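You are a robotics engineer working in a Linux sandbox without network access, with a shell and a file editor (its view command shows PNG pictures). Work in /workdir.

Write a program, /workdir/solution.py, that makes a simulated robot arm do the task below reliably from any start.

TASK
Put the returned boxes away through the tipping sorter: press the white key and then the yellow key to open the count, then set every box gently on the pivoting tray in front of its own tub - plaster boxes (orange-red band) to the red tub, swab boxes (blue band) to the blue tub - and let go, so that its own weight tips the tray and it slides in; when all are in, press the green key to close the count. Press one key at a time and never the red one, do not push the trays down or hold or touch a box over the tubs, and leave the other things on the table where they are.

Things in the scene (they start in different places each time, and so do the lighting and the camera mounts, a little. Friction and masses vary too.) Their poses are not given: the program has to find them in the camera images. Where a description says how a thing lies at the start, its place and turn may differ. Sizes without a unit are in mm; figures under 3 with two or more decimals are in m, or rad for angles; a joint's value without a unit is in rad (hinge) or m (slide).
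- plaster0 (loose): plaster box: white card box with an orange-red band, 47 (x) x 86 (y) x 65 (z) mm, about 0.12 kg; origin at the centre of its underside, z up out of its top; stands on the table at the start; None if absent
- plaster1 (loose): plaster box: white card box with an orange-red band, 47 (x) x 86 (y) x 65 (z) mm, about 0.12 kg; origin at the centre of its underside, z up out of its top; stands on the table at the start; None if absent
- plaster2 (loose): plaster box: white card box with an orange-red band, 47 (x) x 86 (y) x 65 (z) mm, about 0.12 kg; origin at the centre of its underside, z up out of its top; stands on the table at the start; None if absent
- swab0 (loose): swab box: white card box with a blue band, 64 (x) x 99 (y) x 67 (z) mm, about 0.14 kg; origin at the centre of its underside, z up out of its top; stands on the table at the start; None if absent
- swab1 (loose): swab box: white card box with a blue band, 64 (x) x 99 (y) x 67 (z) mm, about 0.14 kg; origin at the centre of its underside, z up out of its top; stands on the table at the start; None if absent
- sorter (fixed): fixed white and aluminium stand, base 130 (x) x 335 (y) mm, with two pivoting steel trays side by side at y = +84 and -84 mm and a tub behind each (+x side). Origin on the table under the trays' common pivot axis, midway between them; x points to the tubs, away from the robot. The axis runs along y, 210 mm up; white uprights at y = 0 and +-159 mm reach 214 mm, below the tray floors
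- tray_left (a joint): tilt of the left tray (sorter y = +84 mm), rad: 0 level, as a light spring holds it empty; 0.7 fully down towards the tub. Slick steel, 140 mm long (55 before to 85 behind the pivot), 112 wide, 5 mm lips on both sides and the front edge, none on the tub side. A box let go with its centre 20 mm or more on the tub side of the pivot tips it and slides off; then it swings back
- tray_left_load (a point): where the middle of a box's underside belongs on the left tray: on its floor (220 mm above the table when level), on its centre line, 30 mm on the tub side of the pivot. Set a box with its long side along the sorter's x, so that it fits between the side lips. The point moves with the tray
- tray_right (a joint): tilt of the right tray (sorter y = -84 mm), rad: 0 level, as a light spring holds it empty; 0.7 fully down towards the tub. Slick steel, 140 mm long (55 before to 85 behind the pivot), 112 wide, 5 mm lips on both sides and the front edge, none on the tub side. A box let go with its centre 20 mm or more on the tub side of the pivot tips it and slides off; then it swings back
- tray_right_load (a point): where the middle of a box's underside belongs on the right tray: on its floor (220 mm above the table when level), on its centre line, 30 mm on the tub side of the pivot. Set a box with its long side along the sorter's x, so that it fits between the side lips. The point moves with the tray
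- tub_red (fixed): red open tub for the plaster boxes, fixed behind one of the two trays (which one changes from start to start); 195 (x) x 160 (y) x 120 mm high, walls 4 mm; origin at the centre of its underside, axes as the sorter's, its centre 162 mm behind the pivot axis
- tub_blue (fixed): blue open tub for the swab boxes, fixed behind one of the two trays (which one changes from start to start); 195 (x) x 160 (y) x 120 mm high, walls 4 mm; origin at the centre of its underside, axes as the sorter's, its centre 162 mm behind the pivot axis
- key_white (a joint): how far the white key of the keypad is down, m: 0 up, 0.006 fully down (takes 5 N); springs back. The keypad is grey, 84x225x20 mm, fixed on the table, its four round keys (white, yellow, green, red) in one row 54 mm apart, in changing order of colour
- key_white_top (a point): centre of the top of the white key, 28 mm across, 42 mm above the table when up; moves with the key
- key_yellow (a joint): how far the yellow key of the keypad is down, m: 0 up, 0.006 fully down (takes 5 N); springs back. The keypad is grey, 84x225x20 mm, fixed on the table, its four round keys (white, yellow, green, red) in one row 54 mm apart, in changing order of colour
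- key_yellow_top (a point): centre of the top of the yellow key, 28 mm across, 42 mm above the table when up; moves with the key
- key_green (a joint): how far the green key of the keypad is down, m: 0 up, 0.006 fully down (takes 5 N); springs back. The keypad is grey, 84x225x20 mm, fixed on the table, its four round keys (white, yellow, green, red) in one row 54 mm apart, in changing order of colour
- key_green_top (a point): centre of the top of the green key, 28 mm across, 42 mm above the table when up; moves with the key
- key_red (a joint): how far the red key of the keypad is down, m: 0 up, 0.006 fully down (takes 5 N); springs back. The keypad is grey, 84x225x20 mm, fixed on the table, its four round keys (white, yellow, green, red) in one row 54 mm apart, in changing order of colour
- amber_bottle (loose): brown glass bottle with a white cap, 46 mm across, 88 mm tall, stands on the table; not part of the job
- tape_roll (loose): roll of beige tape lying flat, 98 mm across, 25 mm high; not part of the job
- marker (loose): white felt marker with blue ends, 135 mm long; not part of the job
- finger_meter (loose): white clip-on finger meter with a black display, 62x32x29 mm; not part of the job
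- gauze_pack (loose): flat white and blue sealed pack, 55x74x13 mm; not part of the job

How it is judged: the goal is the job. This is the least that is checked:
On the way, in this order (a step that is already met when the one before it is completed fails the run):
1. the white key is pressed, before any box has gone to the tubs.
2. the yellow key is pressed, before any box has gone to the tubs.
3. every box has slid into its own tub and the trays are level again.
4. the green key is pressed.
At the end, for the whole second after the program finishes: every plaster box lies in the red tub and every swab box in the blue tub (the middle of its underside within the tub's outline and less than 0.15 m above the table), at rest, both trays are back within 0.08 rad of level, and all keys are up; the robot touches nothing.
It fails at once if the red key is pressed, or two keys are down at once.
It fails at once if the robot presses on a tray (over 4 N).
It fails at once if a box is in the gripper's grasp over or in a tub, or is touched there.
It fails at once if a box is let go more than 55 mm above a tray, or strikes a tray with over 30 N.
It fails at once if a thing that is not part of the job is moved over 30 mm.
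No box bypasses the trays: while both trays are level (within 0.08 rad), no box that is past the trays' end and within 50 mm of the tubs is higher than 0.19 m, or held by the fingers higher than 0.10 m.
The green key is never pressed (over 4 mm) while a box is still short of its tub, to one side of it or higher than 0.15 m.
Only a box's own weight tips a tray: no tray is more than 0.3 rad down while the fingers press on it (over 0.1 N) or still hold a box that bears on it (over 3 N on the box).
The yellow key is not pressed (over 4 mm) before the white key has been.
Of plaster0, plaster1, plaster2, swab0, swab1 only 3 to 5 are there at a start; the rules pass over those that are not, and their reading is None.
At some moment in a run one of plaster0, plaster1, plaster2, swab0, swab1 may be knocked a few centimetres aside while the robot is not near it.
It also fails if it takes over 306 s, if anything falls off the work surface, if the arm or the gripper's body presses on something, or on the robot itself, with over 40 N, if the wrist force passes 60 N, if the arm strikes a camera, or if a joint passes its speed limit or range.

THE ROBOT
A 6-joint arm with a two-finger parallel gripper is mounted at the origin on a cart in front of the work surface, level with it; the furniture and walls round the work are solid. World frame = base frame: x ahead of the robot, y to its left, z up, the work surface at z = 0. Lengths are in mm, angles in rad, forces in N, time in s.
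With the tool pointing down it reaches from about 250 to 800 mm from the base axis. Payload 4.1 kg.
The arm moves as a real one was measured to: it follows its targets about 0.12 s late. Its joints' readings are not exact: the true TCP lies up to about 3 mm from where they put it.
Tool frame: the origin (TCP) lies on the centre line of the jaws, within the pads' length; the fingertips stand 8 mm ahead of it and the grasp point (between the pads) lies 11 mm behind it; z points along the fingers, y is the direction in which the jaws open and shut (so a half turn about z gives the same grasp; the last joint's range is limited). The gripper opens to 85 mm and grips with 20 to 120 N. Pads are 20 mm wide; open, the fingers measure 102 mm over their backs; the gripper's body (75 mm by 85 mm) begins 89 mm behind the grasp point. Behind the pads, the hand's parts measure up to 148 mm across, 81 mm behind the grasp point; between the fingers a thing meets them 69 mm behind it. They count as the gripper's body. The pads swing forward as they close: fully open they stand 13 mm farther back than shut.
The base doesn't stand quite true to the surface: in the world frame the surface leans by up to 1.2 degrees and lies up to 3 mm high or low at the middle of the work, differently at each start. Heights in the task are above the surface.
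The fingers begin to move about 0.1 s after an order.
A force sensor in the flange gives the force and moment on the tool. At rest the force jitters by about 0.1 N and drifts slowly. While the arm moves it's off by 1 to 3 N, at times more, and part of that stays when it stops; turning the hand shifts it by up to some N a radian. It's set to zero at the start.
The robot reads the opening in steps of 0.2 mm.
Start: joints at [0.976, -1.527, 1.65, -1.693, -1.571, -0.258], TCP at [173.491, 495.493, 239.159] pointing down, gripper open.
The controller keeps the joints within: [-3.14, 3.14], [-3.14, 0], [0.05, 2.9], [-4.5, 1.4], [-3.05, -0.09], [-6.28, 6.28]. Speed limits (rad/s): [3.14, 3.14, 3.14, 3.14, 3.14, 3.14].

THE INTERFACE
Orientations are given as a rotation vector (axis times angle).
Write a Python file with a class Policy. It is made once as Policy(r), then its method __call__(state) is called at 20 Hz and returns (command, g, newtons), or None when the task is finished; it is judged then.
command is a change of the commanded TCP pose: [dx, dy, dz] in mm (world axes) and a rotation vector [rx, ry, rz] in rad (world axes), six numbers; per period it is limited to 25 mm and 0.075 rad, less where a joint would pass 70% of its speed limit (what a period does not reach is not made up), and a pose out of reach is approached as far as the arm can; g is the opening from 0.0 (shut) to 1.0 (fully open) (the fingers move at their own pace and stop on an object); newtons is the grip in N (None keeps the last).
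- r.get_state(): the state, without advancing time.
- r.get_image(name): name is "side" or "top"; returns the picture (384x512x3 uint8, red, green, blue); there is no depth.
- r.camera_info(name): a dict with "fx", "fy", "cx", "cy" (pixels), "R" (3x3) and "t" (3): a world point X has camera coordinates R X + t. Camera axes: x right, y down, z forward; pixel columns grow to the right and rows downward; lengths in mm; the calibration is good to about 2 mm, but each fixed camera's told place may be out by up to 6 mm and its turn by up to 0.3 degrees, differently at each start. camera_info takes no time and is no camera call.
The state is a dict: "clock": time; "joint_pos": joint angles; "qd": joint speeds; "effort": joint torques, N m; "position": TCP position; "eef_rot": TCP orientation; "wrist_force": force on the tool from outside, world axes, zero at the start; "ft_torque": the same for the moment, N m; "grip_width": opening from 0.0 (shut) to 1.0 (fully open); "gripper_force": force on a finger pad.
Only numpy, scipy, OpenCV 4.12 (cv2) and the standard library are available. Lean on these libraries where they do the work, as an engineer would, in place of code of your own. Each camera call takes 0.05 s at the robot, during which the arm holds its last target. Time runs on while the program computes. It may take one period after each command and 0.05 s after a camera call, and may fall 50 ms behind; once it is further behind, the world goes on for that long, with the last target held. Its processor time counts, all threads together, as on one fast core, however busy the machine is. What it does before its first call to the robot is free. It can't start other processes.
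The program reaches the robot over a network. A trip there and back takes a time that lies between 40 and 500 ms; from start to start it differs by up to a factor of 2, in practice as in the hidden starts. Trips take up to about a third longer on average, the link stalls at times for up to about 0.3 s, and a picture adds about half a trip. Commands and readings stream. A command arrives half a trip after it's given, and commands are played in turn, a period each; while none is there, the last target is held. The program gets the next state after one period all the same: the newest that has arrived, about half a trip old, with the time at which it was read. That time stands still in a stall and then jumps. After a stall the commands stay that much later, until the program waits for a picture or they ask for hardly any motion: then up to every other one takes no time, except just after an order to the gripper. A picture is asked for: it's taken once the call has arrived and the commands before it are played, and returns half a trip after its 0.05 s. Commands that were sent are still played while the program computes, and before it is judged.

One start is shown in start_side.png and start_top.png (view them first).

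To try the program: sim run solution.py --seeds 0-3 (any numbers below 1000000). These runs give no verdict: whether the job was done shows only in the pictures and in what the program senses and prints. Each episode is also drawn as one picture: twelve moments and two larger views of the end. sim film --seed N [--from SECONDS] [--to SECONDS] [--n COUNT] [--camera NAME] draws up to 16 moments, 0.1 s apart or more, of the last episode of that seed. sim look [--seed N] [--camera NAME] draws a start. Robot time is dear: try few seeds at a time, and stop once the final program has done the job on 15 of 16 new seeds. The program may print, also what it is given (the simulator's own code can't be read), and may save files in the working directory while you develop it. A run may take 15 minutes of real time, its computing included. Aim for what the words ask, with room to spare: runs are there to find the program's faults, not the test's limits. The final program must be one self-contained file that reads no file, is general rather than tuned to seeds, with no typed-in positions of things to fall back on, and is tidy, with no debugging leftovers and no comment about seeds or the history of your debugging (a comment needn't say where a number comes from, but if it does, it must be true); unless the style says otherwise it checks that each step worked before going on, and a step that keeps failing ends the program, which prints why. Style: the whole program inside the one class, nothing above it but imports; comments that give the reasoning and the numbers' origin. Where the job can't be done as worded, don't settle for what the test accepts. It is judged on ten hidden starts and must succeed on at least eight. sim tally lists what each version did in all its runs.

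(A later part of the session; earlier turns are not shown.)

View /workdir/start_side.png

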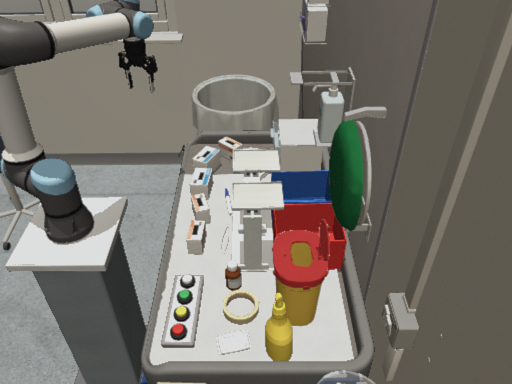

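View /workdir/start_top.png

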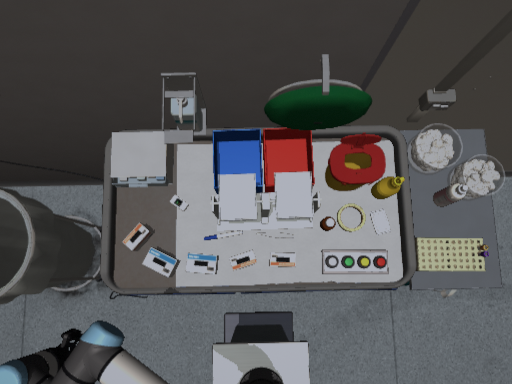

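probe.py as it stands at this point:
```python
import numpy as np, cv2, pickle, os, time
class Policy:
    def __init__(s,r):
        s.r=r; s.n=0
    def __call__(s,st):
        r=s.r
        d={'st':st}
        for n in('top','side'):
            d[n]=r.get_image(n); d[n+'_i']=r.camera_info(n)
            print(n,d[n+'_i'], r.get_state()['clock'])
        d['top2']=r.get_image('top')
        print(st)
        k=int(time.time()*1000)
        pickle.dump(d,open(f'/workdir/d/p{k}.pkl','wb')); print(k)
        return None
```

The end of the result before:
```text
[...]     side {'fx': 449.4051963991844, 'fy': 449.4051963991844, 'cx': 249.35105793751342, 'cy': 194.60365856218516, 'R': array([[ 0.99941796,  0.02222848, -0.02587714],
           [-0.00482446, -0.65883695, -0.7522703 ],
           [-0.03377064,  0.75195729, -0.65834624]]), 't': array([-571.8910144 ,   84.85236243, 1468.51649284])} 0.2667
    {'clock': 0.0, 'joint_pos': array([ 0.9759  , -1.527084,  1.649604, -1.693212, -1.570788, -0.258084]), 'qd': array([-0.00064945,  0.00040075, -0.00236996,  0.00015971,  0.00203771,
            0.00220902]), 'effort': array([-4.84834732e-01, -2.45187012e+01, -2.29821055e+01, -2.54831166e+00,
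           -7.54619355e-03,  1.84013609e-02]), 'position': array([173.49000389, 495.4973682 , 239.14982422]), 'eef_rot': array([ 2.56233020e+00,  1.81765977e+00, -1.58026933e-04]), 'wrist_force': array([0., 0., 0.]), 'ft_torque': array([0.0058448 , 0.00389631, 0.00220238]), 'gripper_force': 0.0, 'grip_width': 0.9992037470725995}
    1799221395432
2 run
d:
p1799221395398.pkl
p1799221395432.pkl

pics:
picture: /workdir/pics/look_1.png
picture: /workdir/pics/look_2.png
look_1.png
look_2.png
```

```bash
cd /workdir; sed -i 's/^            print(n,.*$//; s/^        print(st)//' probe.py; sim run probe.py --seeds 2-13 | grep -v -e peaks -e printed | paste - -; ls d pics; cat > ld.py <<'E'
import glob,pickle,numpy as np,cv2
D=[pickle.load(open(f,'rb')) for f in sorted(glob.glob('/workdir/d/p*.pkl'))]
def save(n,im): cv2.imwrite('/workdir/pics/'+n+'.png',im[...,::-1])
E
```

```text
seed 2: ran (1.8 s)	    1799221417347
seed 3: ran (1.79 s)	    1799221416659
seed 4: ran (1.84 s)	    1799221420622
seed 5: ran (1.69 s)	    1799221420522
seed 6: ran (1.7 s)	    1799221425575
seed 7: ran (1.67 s)	    1799221426527
seed 8: ran (1.67 s)	    1799221429921
seed 9: ran (1.81 s)	    1799221430431
seed 10: ran (1.72 s)	    1799221433939
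seed 11: ran (1.82 s)	    1799221434652
seed 12: ran (1.73 s)	    1799221437158
seed 13: ran (1.7 s)	    1799221438590
12 run	
d:
p1799221395398.pkl
p1799221395432.pkl
p1799221416659.pkl
p1799221417347.pkl
p1799221420522.pkl
p1799221420622.pkl
p1799221425575.pkl
p1799221426527.pkl
p1799221429921.pkl
p1799221430431.pkl
p1799221433939.pkl
p1799221434652.pkl
p1799221437158.pkl
p1799221438590.pkl

pics:
look_1.png
look_2.png
```

```bash
cd /workdir; cd d; mv p1799221417347.pkl t; mv p1799221416659.pkl p1799221417347.pkl; mv t p1799221416659.pkl;  mv p1799221420622.pkl t; mv p1799221420522.pkl p1799221420622.pkl; mv t p1799221420522.pkl; cd ..; python3 -c "
from ld import *
for k in range(3):
  ims=[cv2.resize(d['top'][100:320,80:440],None,fx=2.4,fy=2.4,interpolation=cv2.INTER_CUBIC) for d in D[4*k:4*k+4]]
  save(f't{k}',np.vstack([np.hstack(ims[:2]),np.hstack(ims[2:])]))
ims=[cv2.resize(d['side'][90:384,110:410],None,fx=2,fy=2,interpolation=cv2.INTER_CUBIC) for d in D[:6]]
save('s0',np.vstack([np.hstack(ims[:3]),np.hstack(ims[3:])]))
for d in D:
  print([np.round(-d[n+'_i']['R'].T@d[n+'_i']['t']) for n in('top','side')], np.abs(d['top'].astype(int)-d['top2']).mean())
"
```

View /workdir/pics/t0.png

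View /workdir/pics/t1.png

View /workdir/pics/t2.png

View /workdir/pics/s0.png

```text
[array([ 394.,   -4., 1449.]), array([  587., -1053.,   983.])] 0.3638797336154514
[array([ 417.,    3., 1444.]), array([  622., -1036.,  1016.])] 0.3747795952690972
[array([ 375.,  -26., 1469.]), array([  606., -1056.,   995.])] 0.3760528564453125
[array([ 366.,  -15., 1459.]), array([  567., -1050.,   999.])] 0.3696339925130208
[array([ 413.,    5., 1443.]), array([  606., -1032.,  1022.])] 0.3667822943793403
[array([ 371.,  -25., 1467.]), array([  616., -1064.,   982.])] 0.3808780246310764
[array([ 399.,  -24., 1474.]), array([  604., -1050.,  1015.])] 0.3836296929253472
[array([ 381.,  -13., 1438.]), array([  580., -1077.,   971.])] 0.4003024631076389
[array([ 379.,    9., 1461.]), array([  623., -1032.,  1010.])] 0.3692576090494792
[array([ 388.,    6., 1467.]), array([  619., -1054.,  1005.])] 0.3766733805338542
[array([ 403.,  -15., 1476.]), array([  615., -1029.,   985.])] 0.3520067003038194
[array([ 360.,    8., 1435.]), array([  585., -1038.,  1001.])] 0.3815985785590278
[array([ 355.,    7., 1470.]), array([  597., -1044.,  1023.])] 0.3753085666232639
[array([ 411.,  -22., 1450.]), array([  626., -1065.,   991.])] 0.3585730658637153
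```

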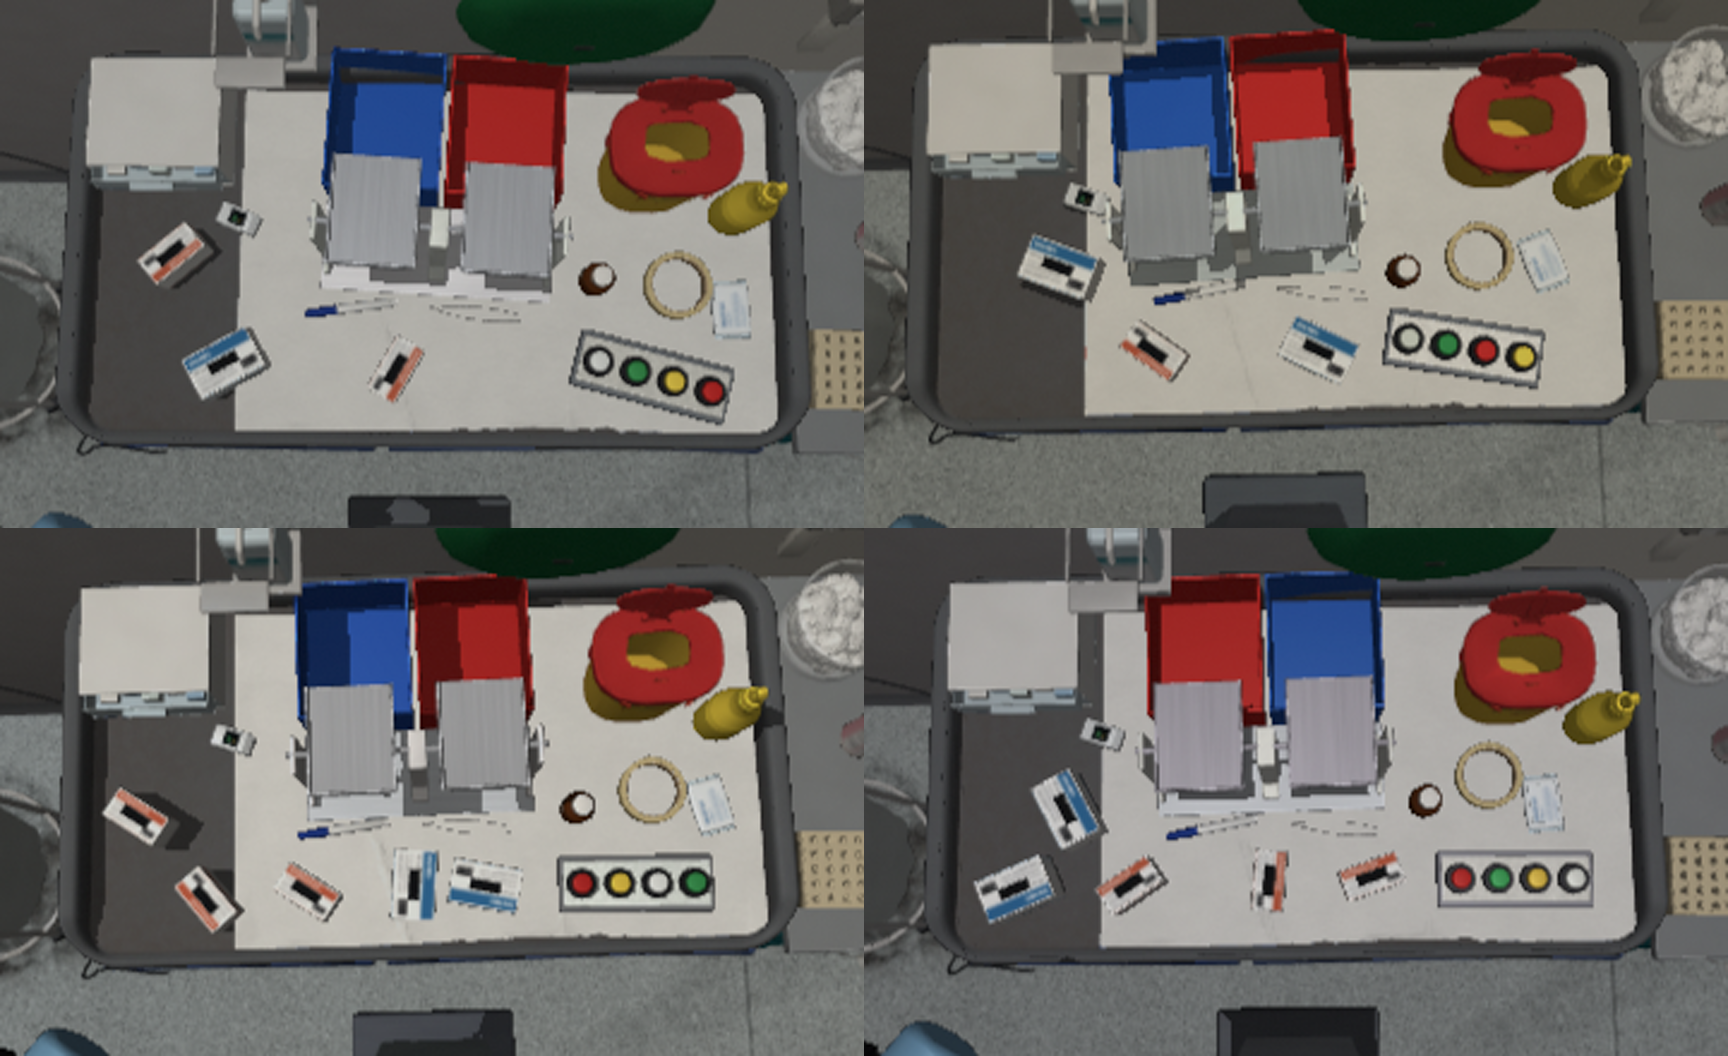

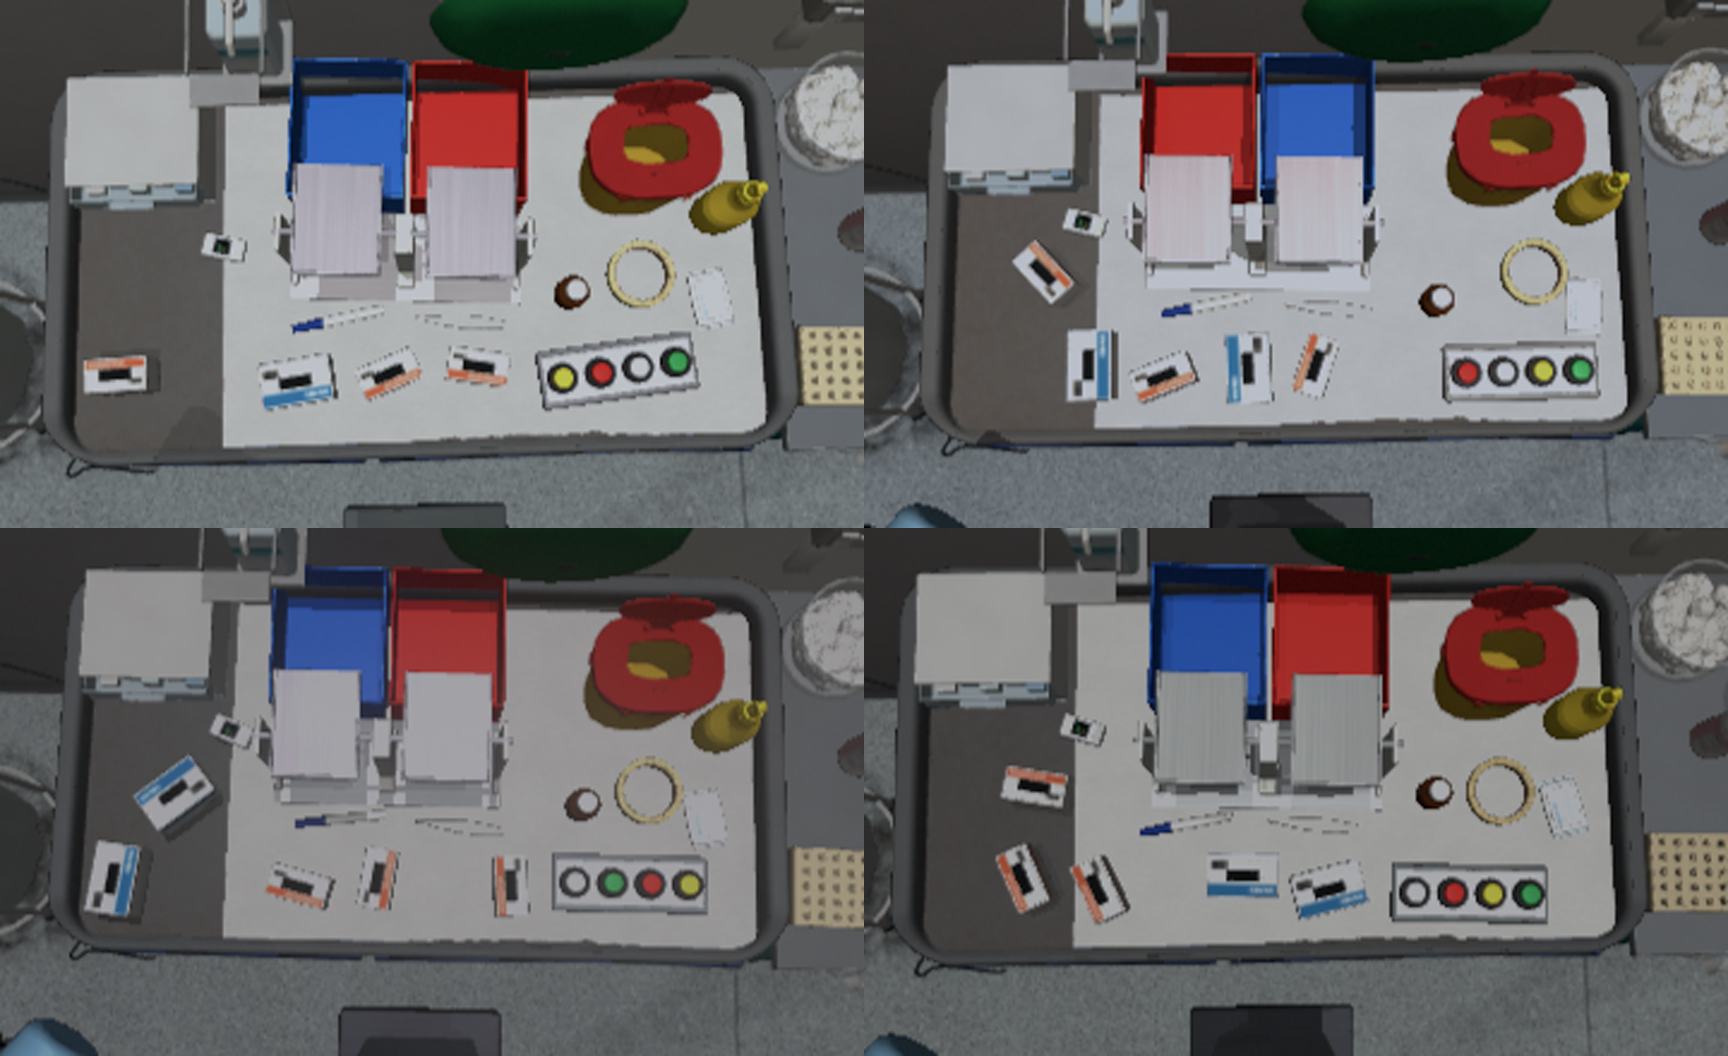

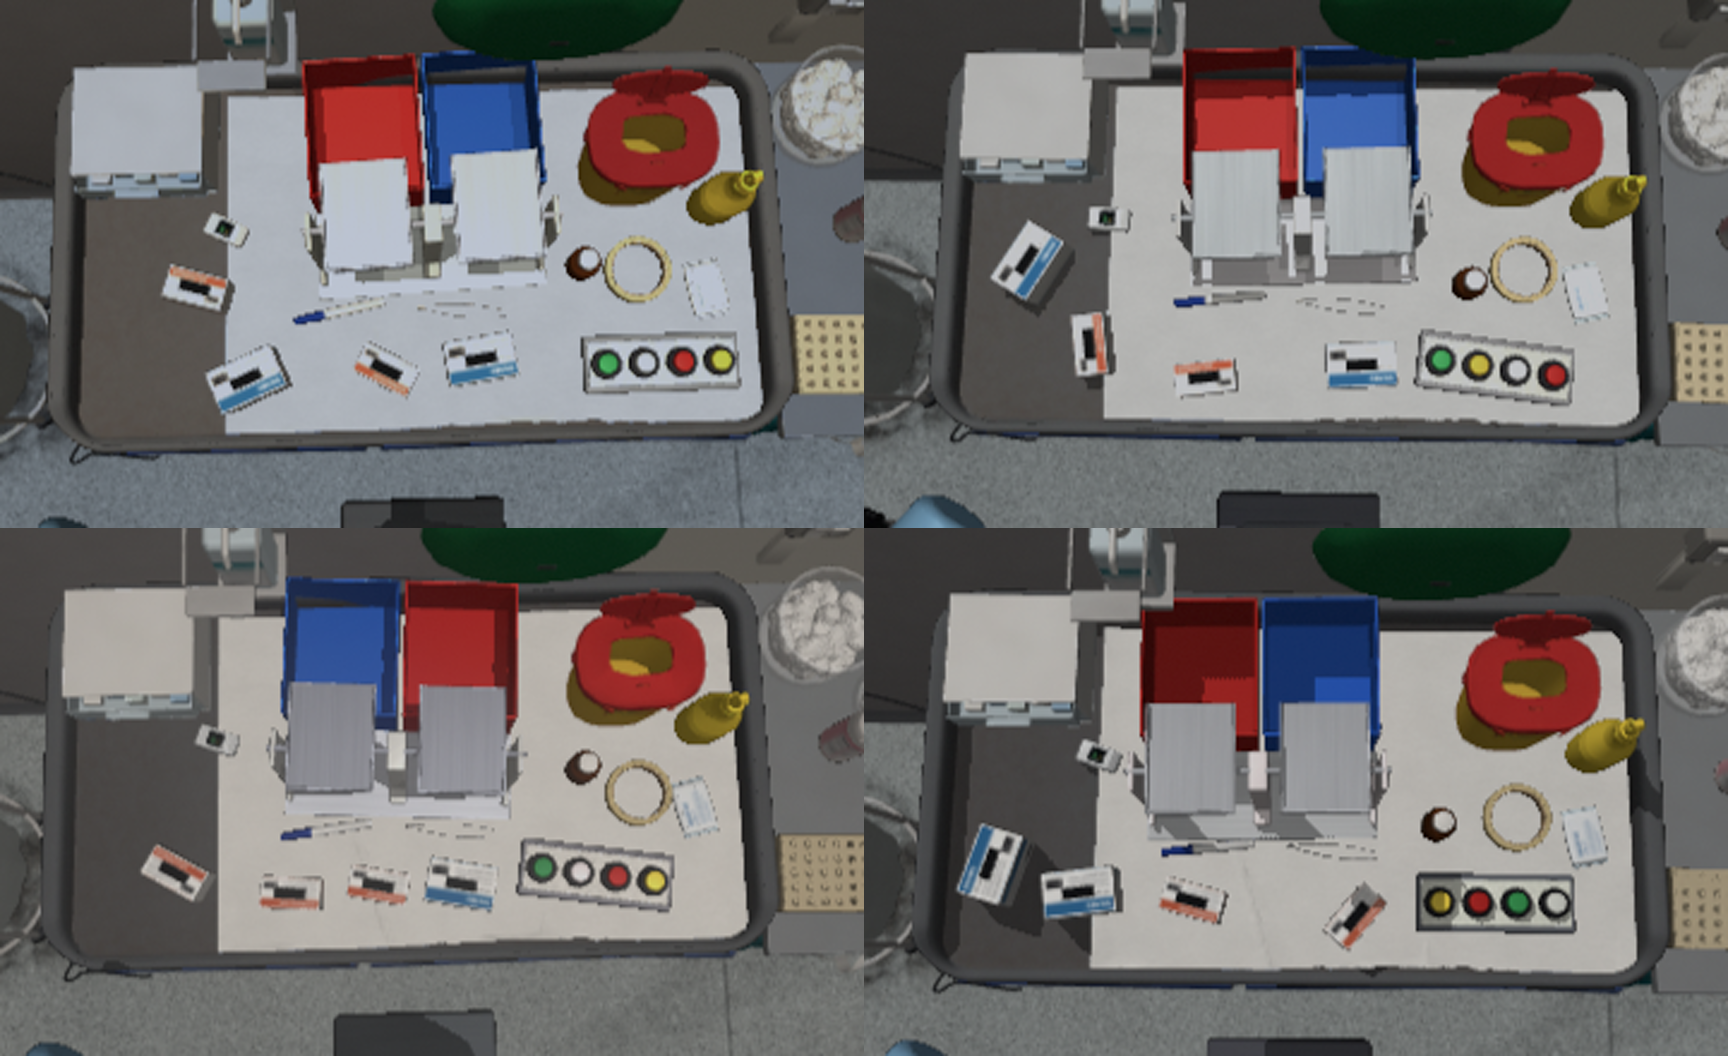

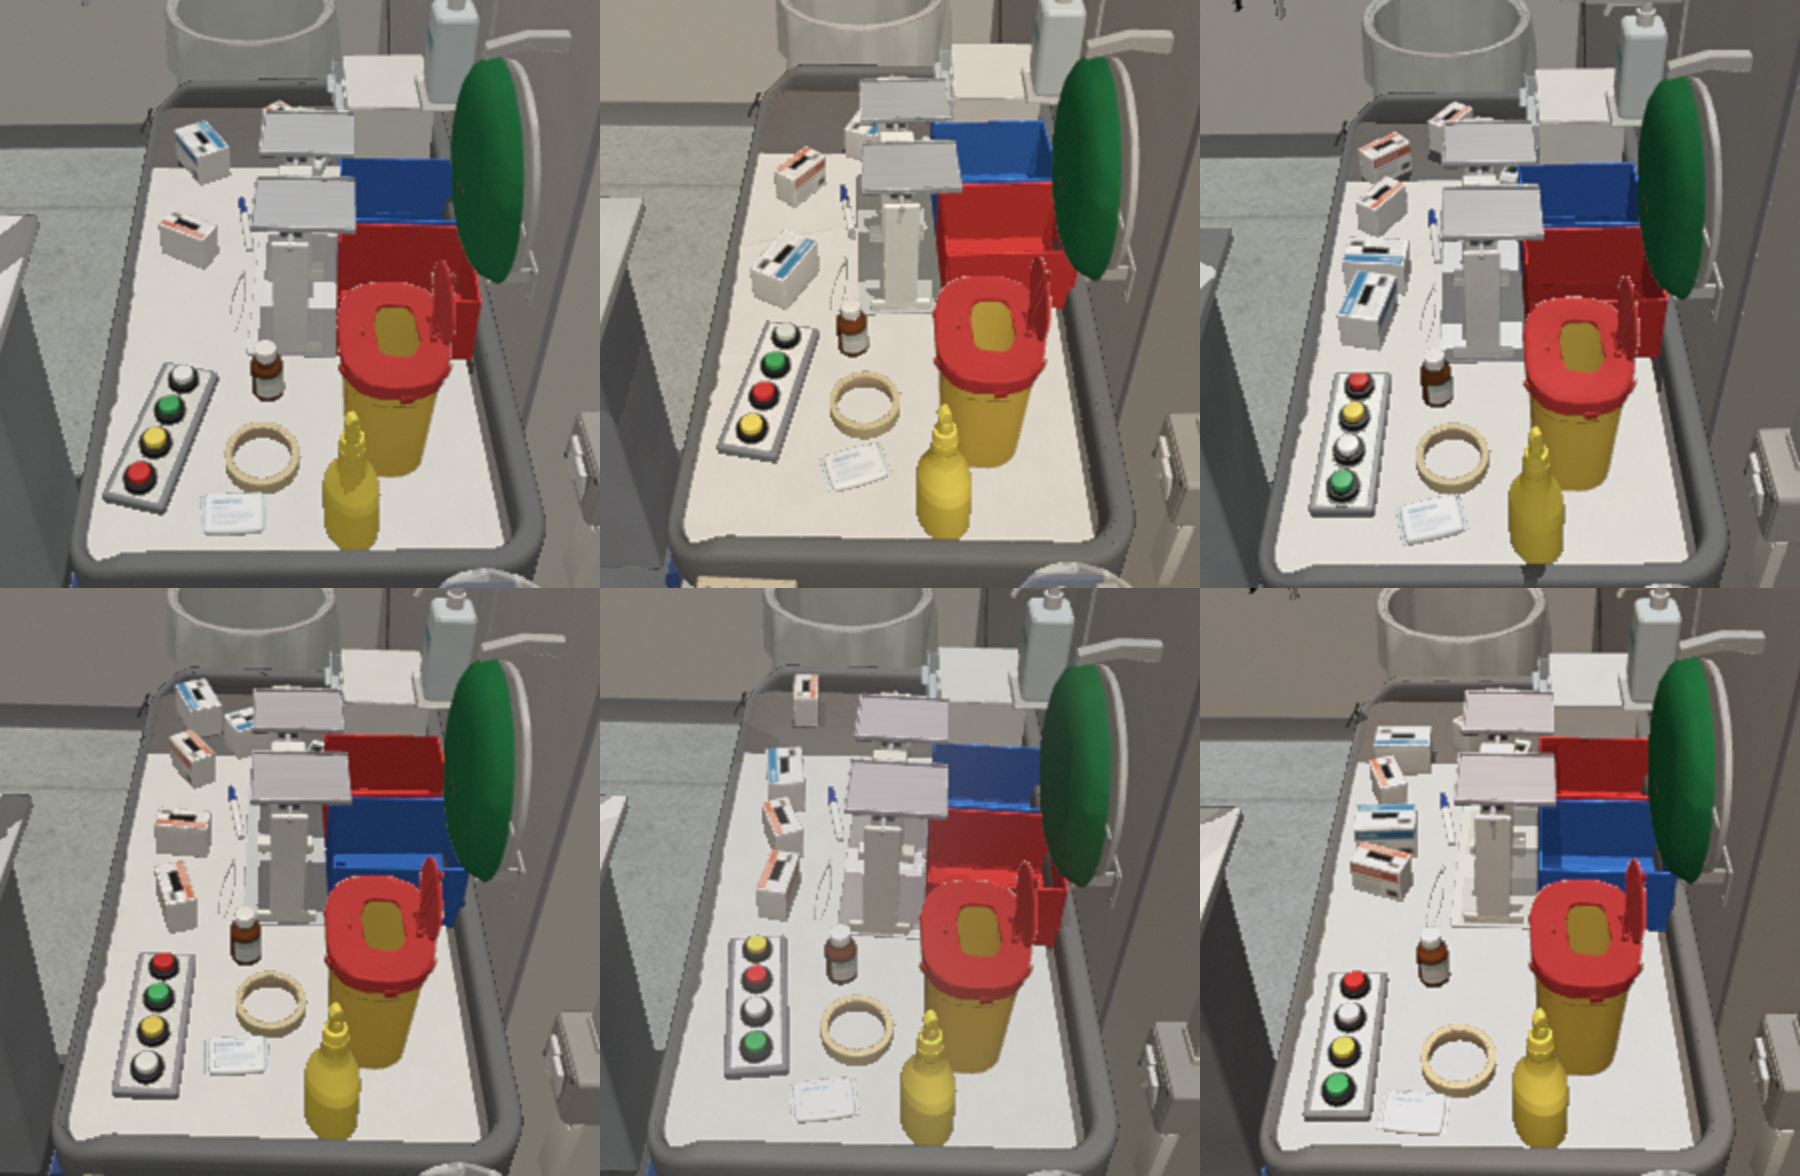

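```bash
cd /workdir; cat >> ld.py <<'E'
def proj(c,X):
    p=np.asarray(X,float)@c['R'].T+c['t']; return p[...,:2]/p[...,2:]*[c['fx'],c['fy']]+[c['cx'],c['cy']]
def back(c,uv,z):
    uv=np.asarray(uv,float); d=np.concatenate([(uv-[c['cx'],c['cy']])/[c['fx'],c['fy']],np.ones(uv.shape[:-1]+(1,))],-1)@c['R']; o=-c['R'].T@c['t']
    return o+d*((z-o[2])/d[...,2:])
def patch(im,c,x,y,th,z,hx,hy,s=1):
    a,b=np.meshgrid(np.arange(-hx,hx+s/2,s),np.arange(hy,-hy-s/2,-s))
    X=np.stack([x+a*np.cos(th)-b*np.sin(th),y+a*np.sin(th)+b*np.cos(th),z+0*a],-1)
    uv=proj(c,X).astype(np.float32); return cv2.remap(im,uv[...,0],uv[...,1],cv2.INTER_LINEAR)
E
cat > a1.py <<'E'
from ld import *
P={0:[],1:[]}
for k,d in enumerate(D):
    im=d['top'];c=d['top_i'];h=cv2.cvtColor(im,cv2.COLOR_RGB2HSV).astype(int)
    for kind,m in enumerate([(h[...,0]>=4)&(h[...,0]<=16)&(h[...,1]>80)&(h[...,2]>70),(h[...,0]>=95)&(h[...,0]<=108)&(h[...,1]>80)&(h[...,2]>60)]):
        n,l,st,ce=cv2.connectedComponentsWithStats(m.astype(np.uint8))
        for i in range(1,n):
            if st[i,4]<25: continue
            X=back(c,np.argwhere(l==i)[:,::-1],66)[:,:2];mu=X.mean(0);w,v=np.linalg.eigh(np.cov(X.T));L=np.sqrt(12*w)
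            if not(280<mu[0]<600 and -250<mu[1]<520): continue
            print(k,kind,mu.round(),L.round(),np.median(h[l==i],0))
            if L[1]>65 and L[0]<25:
                th=np.arctan2(v[1,1],v[0,1]);p=patch(im,c,*mu,th,66,70,70,.5)
                if p[160:180,120:160].mean()>p[100:120,120:160].mean():p=p[::-1,::-1]
                P[kind].append(p)
o=[]
for kind in P:
    m=np.mean(P[kind],0).astype(np.uint8);o.append(np.hstack([m]+P[kind][:4]))
    print(m[100:260:4,140].tolist()); print(m[140,30:250:4].tolist());
save('b',np.vstack(o))
E
python3 a1.py
```

View /workdir/pics/b.png

```text
0 0 [580. 361.] [12. 80.] [  7.  112.  166.5]
0 0 [423.  40.] [12. 79.] [  7.  112.  165.5]
0 1 [456. 298.] [16. 94.] [103. 146. 129.]
1 0 [414. 193.] [12. 79.] [  8. 122. 166.]
1 1 [560. 306.] [15. 90.] [102.  140.5 123. ]
1 1 [438. -54.] [16. 90.] [102. 138. 124.]
2 0 [547. 405.] [13. 78.] [  7. 113. 181.]
2 0 [434. 163.] [13. 78.] [  7. 112. 180.]
2 0 [408. 324.] [11. 80.] [  7.  117.  182.5]
2 1 [423.   0.] [17. 91.] [103. 141. 139.]
2 1 [405. -73.] [15. 93.] [103. 141. 139.]
3 0 [429.  15.] [12. 79.] [  6.  112.5 164.5]
3 0 [ 447. -111.] [13. 78.] [  6.  111.  165.5]
3 0 [437. 233.] [13. 78.] [  6. 110. 163.]
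3 1 [541. 298.] [17. 91.] [104. 140. 132.]
3 1 [403. 379.] [16. 92.] [104. 141. 133.]
4 0 [455. 418.] [12. 76.] [  8.5 102.  184. ]
4 0 [417.  42.] [11. 79.] [  9. 103. 185.]
4 0 [423. -73.] [11. 79.] [  9. 101. 185.]
4 1 [403. 174.] [16. 92.] [103.  146.5 163.5]
5 0 [570. 337.] [11. 79.] [  9. 102. 181.]
5 0 [427. -25.] [11. 79.] [  9. 109. 181.]
5 0 [397. 174.] [11. 78.] [  9.  101.5 181. ]
5 1 [426. 260.] [17. 93.] [103. 122. 159.]
5 1 [420.  76.] [17. 93.] [103. 140. 157.]
6 0 [425.  40.] [11. 80.] [  7. 100. 159.]
6 0 [ 425. -120.] [11. 81.] [  7. 101. 159.]
6 0 [402. 172.] [11. 80.] [  7.5 100.5 158. ]
6 1 [561. 359.] [17. 92.] [104. 132. 138.]
6 1 [415. 408.] [17. 93.] [104. 138. 137.]
7 0 [578. 324.] [14. 78.] [  7. 109. 157.]
7 0 [432. 355.] [12. 79.] [  7. 120. 160.]
7 0 [416. 253.] [11. 79.] [  7.  120.  159.5]
7 1 [417.  44.] [16. 97.] [103.  157.5 127. ]
7 1 [396. -81.] [16. 92.] [103.  146.5 128.5]
8 0 [557. 309.] [13. 77.] [ 10. 100. 182.]
8 0 [411.  56.] [11. 78.] [ 10. 105. 182.]
8 1 [413. -84.] [16. 93.] [102.  141.5 153. ]
8 1 [395. 238.] [15. 92.] [102. 142. 151.]
9 0 [452. 282.] [12. 78.] [  7. 113. 188.]
9 0 [421. 136.] [13. 77.] [  7. 105. 188.]
9 1 [559. 374.] [16. 91.] [103. 137. 152.]
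9 1 [407. -86.] [16. 96.] [103. 141. 153.]
10 0 [466. 328.] [13. 79.] [  7.  107.5 168. ]
10 0 [415.  51.] [11. 80.] [  6. 106. 172.]
10 0 [408. 176.] [11. 78.] [  7. 106. 171.]
10 1 [408. -60.] [15. 90.] [104.  123.  133.5]
11 0 [411. 137.] [12. 79.] [  7.  114.5 166. ]
11 0 [ 395. -100.] [12. 76.] [  7.  115.  157.5]
11 1 [478. 431.] [17. 89.] [104. 149. 130.]
11 1 [414. 287.] [15. 92.] [104. 146. 132.]
12 0 [514. 398.] [14. 75.] [  7. 108. 177.]
12 0 [425. 201.] [13. 79.] [  7. 109. 181.]
12 1 [444. -18.] [14. 91.] [104. 145. 150.]
13 0 [531. 397.] [11. 80.] [  7.  109.5 159. ]
13 0 [444. 318.] [12. 78.] [  7. 107. 156.]
13 0 [421. -87.] [11. 78.] [  7. 105. 162.]
13 1 [421. 180.] [16. 93.] [104. 130. 131.]
13 1 [401.  55.] [16. 93.] [104.  129.5 131. ]
[[135, 134, 132], [135, 134, 132], [136, 134, 132], [134, 132, 130], [129, 127, 124], [133, 128, 125], [149, 133, 127], [165, 130, 118], [173, 122, 105], [174, 120, 101], [174, 118, 99], [169, 112, 93], [146, 98, 83], [105, 76, 66], [56, 46, 43], [30, 29, 29], [24, 25, 26], [24, 24, 25], [24, 25, 26], [33, 33, 34], [67, 67, 68], [121, 121, 122], [161, 162, 163], [180, 181, 182], [184, 184, 185], [185, 185, 186], [184, 183, 183], [173, 170, 169], [149, 146, 144], [130, 127, 125], [125, 123, 121], [127, 125, 123], [131, 130, 127], [134, 133, 131], [135, 134, 132], [136, 135, 133], [136, 135, 132], [136, 135, 132], [136, 135, 132], [136, 135, 133]]
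[[132, 131, 129], [132, 130, 128], [130, 128, 126], [127, 125, 123], [125, 123, 121], [130, 125, 122], [146, 130, 124], [160, 122, 110], [167, 113, 96], [171, 116, 98], [173, 122, 105], [174, 124, 106], [173, 122, 104], [174, 122, 104], [175, 124, 106], [175, 125, 108], [176, 128, 111], [176, 129, 112], [176, 129, 112], [176, 128, 110], [176, 127, 109], [176, 126, 108], [175, 124, 106], [175, 123, 104], [174, 121, 102], [174, 120, 101], [174, 118, 99], [174, 118, 99], [174, 119, 100], [175, 122, 104], [175, 124, 106], [175, 125, 107], [175, 122, 104], [173, 113, 93], [169, 98, 77], [167, 90, 67], [166, 86, 63], [165, 85, 62], [166, 85, 62], [166, 85, 62], [166, 85, 63], [166, 85, 62], [166, 85, 62], [166, 85, 62], [166, 85, 63], [166, 88, 66], [166, 97, 78], [163, 115, 102], [152, 129, 123], [136, 129, 126], [127, 125, 123], [129, 128, 126], [133, 132, 130], [134, 134, 131], [136, 135, 133]]
[[129, 129, 127], [129, 129, 127], [128, 127, 125], [126, 126, 125], [130, 133, 134], [128, 139, 147], [107, 130, 151], [68, 108, 140], [49, 96, 135], [46, 95, 134], [46, 94, 134], [47, 95, 134], [54, 100, 137], [75, 114, 145], [106, 133, 154], [122, 137, 148], [99, 106, 110], [54, 55, 57], [27, 28, 29], [22, 22, 23], [21, 22, 23], [22, 23, 24], [30, 31, 32], [66, 67, 68], [118, 118, 119], [159, 160, 161], [178, 179, 180], [181, 182, 183], [182, 183, 184], [182, 183, 183], [182, 183, 183], [185, 186, 186], [188, 189, 190], [184, 186, 188], [171, 173, 175], [146, 149, 150], [127, 128, 128], [125, 126, 125], [129, 130, 128], [132, 132, 130]]
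[[126, 126, 124], [130, 131, 131], [129, 137, 143], [109, 130, 147], [89, 121, 147], [92, 126, 153], [107, 139, 162], [118, 147, 167], [119, 148, 168], [119, 147, 167], [119, 148, 167], [115, 145, 166], [109, 140, 163], [112, 142, 164], [120, 147, 167], [128, 153, 171], [134, 157, 173], [133, 156, 173], [123, 149, 169], [111, 142, 164], [100, 134, 160], [86, 123, 152], [67, 110, 143], [54, 100, 137], [48, 96, 135], [47, 95, 134], [46, 94, 134], [46, 94, 134], [46, 94, 134], [46, 94, 134], [46, 94, 134], [46, 94, 134], [46, 94, 133], [46, 95, 133], [46, 94, 133], [46, 94, 133], [46, 94, 133], [46, 94, 133], [46, 94, 133], [46, 95, 133], [46, 94, 133], [46, 94, 133], [46, 94, 133], [46, 94, 133], [46, 94, 134], [46, 94, 134], [46, 94, 134], [47, 95, 134], [53, 98, 136], [74, 110, 140], [108, 127, 143], [126, 133, 138], [129, 130, 130], [130, 129, 127], [131, 131, 128]]
```

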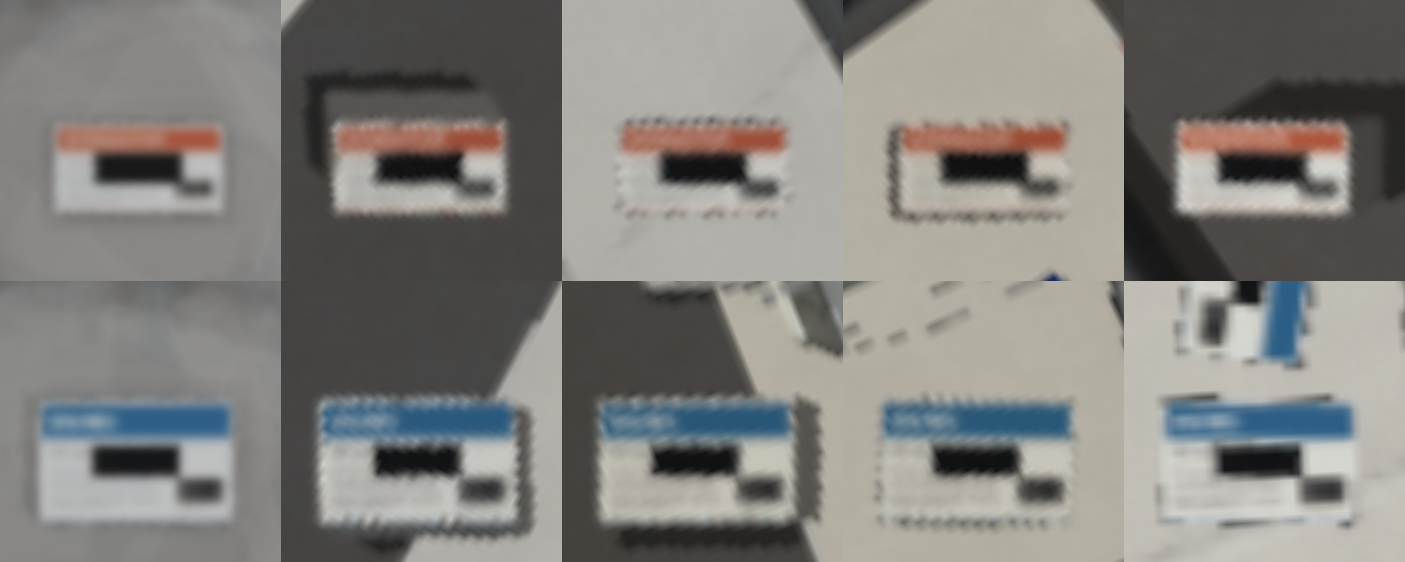

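```bash
cd /workdir; cat > probe2.py <<'E'
import numpy as np, cv2, pickle, os, time
from scipy.spatial.transform import Rotation as Ro
class Policy:
    def __init__(s,r):
        s.r=r; s.gen=None; s.g=1.; s.log=[]
    def __call__(s,st):
        s.st=st
        if s.gen is None:
            s.p=st['position'].copy(); s.R=Ro.from_rotvec(st['eef_rot']); s.gen=s.run()
        c=next(s.gen,None)
        return None if c is None else (c,s.g,40)
    def move(s,p,R,v=300):
        d=np.array(p,float)-s.p; w=(R*s.R.inv()).as_rotvec()
        n=int(max(np.linalg.norm(d)/v,np.linalg.norm(w)/1.1,.3)*1.57*20)+1
        for f in np.diff(.5-.5*np.cos(np.linspace(0,np.pi,n+1))): yield np.r_[d*f,w*f]
        s.p=np.array(p,float); s.R=R
    def wait(s,n):
        for _ in range(n): yield np.zeros(6)
    def snap(s):
        yield from s.wait(12)
        d={n:s.r.get_image(n) for n in('top','side')}
        d.update({n+'_i':s.r.camera_info(n) for n in('top','side')}); d['st']=s.st; s.log.append(d)
        print(s.st['clock'],(s.st['position']-s.p).round(2),s.st['wrist_force'].round(2),s.st['joint_pos'].round(2))
    def run(s):
        T=lambda yaw,tilt: Ro.from_euler('x',tilt)*Ro.from_euler('z',yaw)*Ro.from_euler('x',np.pi)
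        yield from s.snap()
        s.g=0
        for p,R in [((400,330,150),T(0,0)),((400,200,130),T(np.pi/2,-.7)),((400,200,130),T(0,-.7)),((400,0,130),T(0,0)),((400,-150,130),T(0,0)),((400,-150,130),T(np.pi/2,.7))]:
            yield from s.move(p,R); yield from s.snap()
        pickle.dump(s.log,open(f'/workdir/d/c{int(time.time()*1000)}.pkl','wb'))
E
sim run probe2.py --seeds 0; python3 -c "
from ld import *
L=pickle.load(open(sorted(glob.glob('d/c*.pkl'))[-1],'rb'))
rows=[]
for n in('top','side'):
  r=[]
  for d in L[1:]:
    uv=proj(d[n+'_i'],d['st']['position']); u,v=uv.round().astype(int)
    im=cv2.copyMakeBorder(d[n],100,100,100,100,0)[v+30:v+170,u+30:u+170]; im=cv2.resize(im,None,fx=4,fy=4,interpolation=cv2.INTER_CUBIC); cv2.circle(im,(282,282),3,(255,0,255),-1); r.append(im)
  save('c'+n,np.vstack([np.hstack(r[:3]),np.hstack(r[3:])]))
"
```

View /workdir/pics/ctop.png

View /workdir/pics/cside.png

```text
seed 0: ran (18.61 s)
  peaks (forces smoothed over 0.04 s; joint_speed as a share of its limit): {'wrist_N': 1.59, 'joint_speed': 0.47}
  printed:
    0.5667 [0.   0.02 0.01] [-0.06 -0.22 -0.08] [ 0.98 -1.53  1.65 -1.69 -1.57 -0.26]
    3.2917 [0.02 0.03 0.01] [ 8.19 -8.1  -0.25] [ 0.43 -1.49  1.85 -1.93 -1.57  0.43]
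    6.6667 [0.   0.01 0.02] [-3.4  -2.68 -6.52] [ 0.54 -1.33  1.79 -1.63 -2.16 -0.91]
    9.8417 [0.   0.02 0.02] [ 8.26 -9.42 -0.86] [ 0.54 -1.33  1.79 -1.63 -2.16  0.66]
    11.8167 [-0.02  0.02  0.01] [ 8.37 -8.12 -0.42] [-0.34 -1.77  2.16 -1.96 -1.57 -0.34]
    13.5417 [-0.    0.03 -0.  ] [ 7.67 -8.45 -0.03] [-0.68 -1.7   2.1  -1.97 -1.57 -0.68]
    16.9167 [-0.01  0.01  0.  ] [-3.51 -1.21  6.65] [-0.97 -1.4   1.83 -1.4  -1.2  -2.66]
seed 0 drawn, picture: /workdir/pics/film_15_0.png
1 run
```

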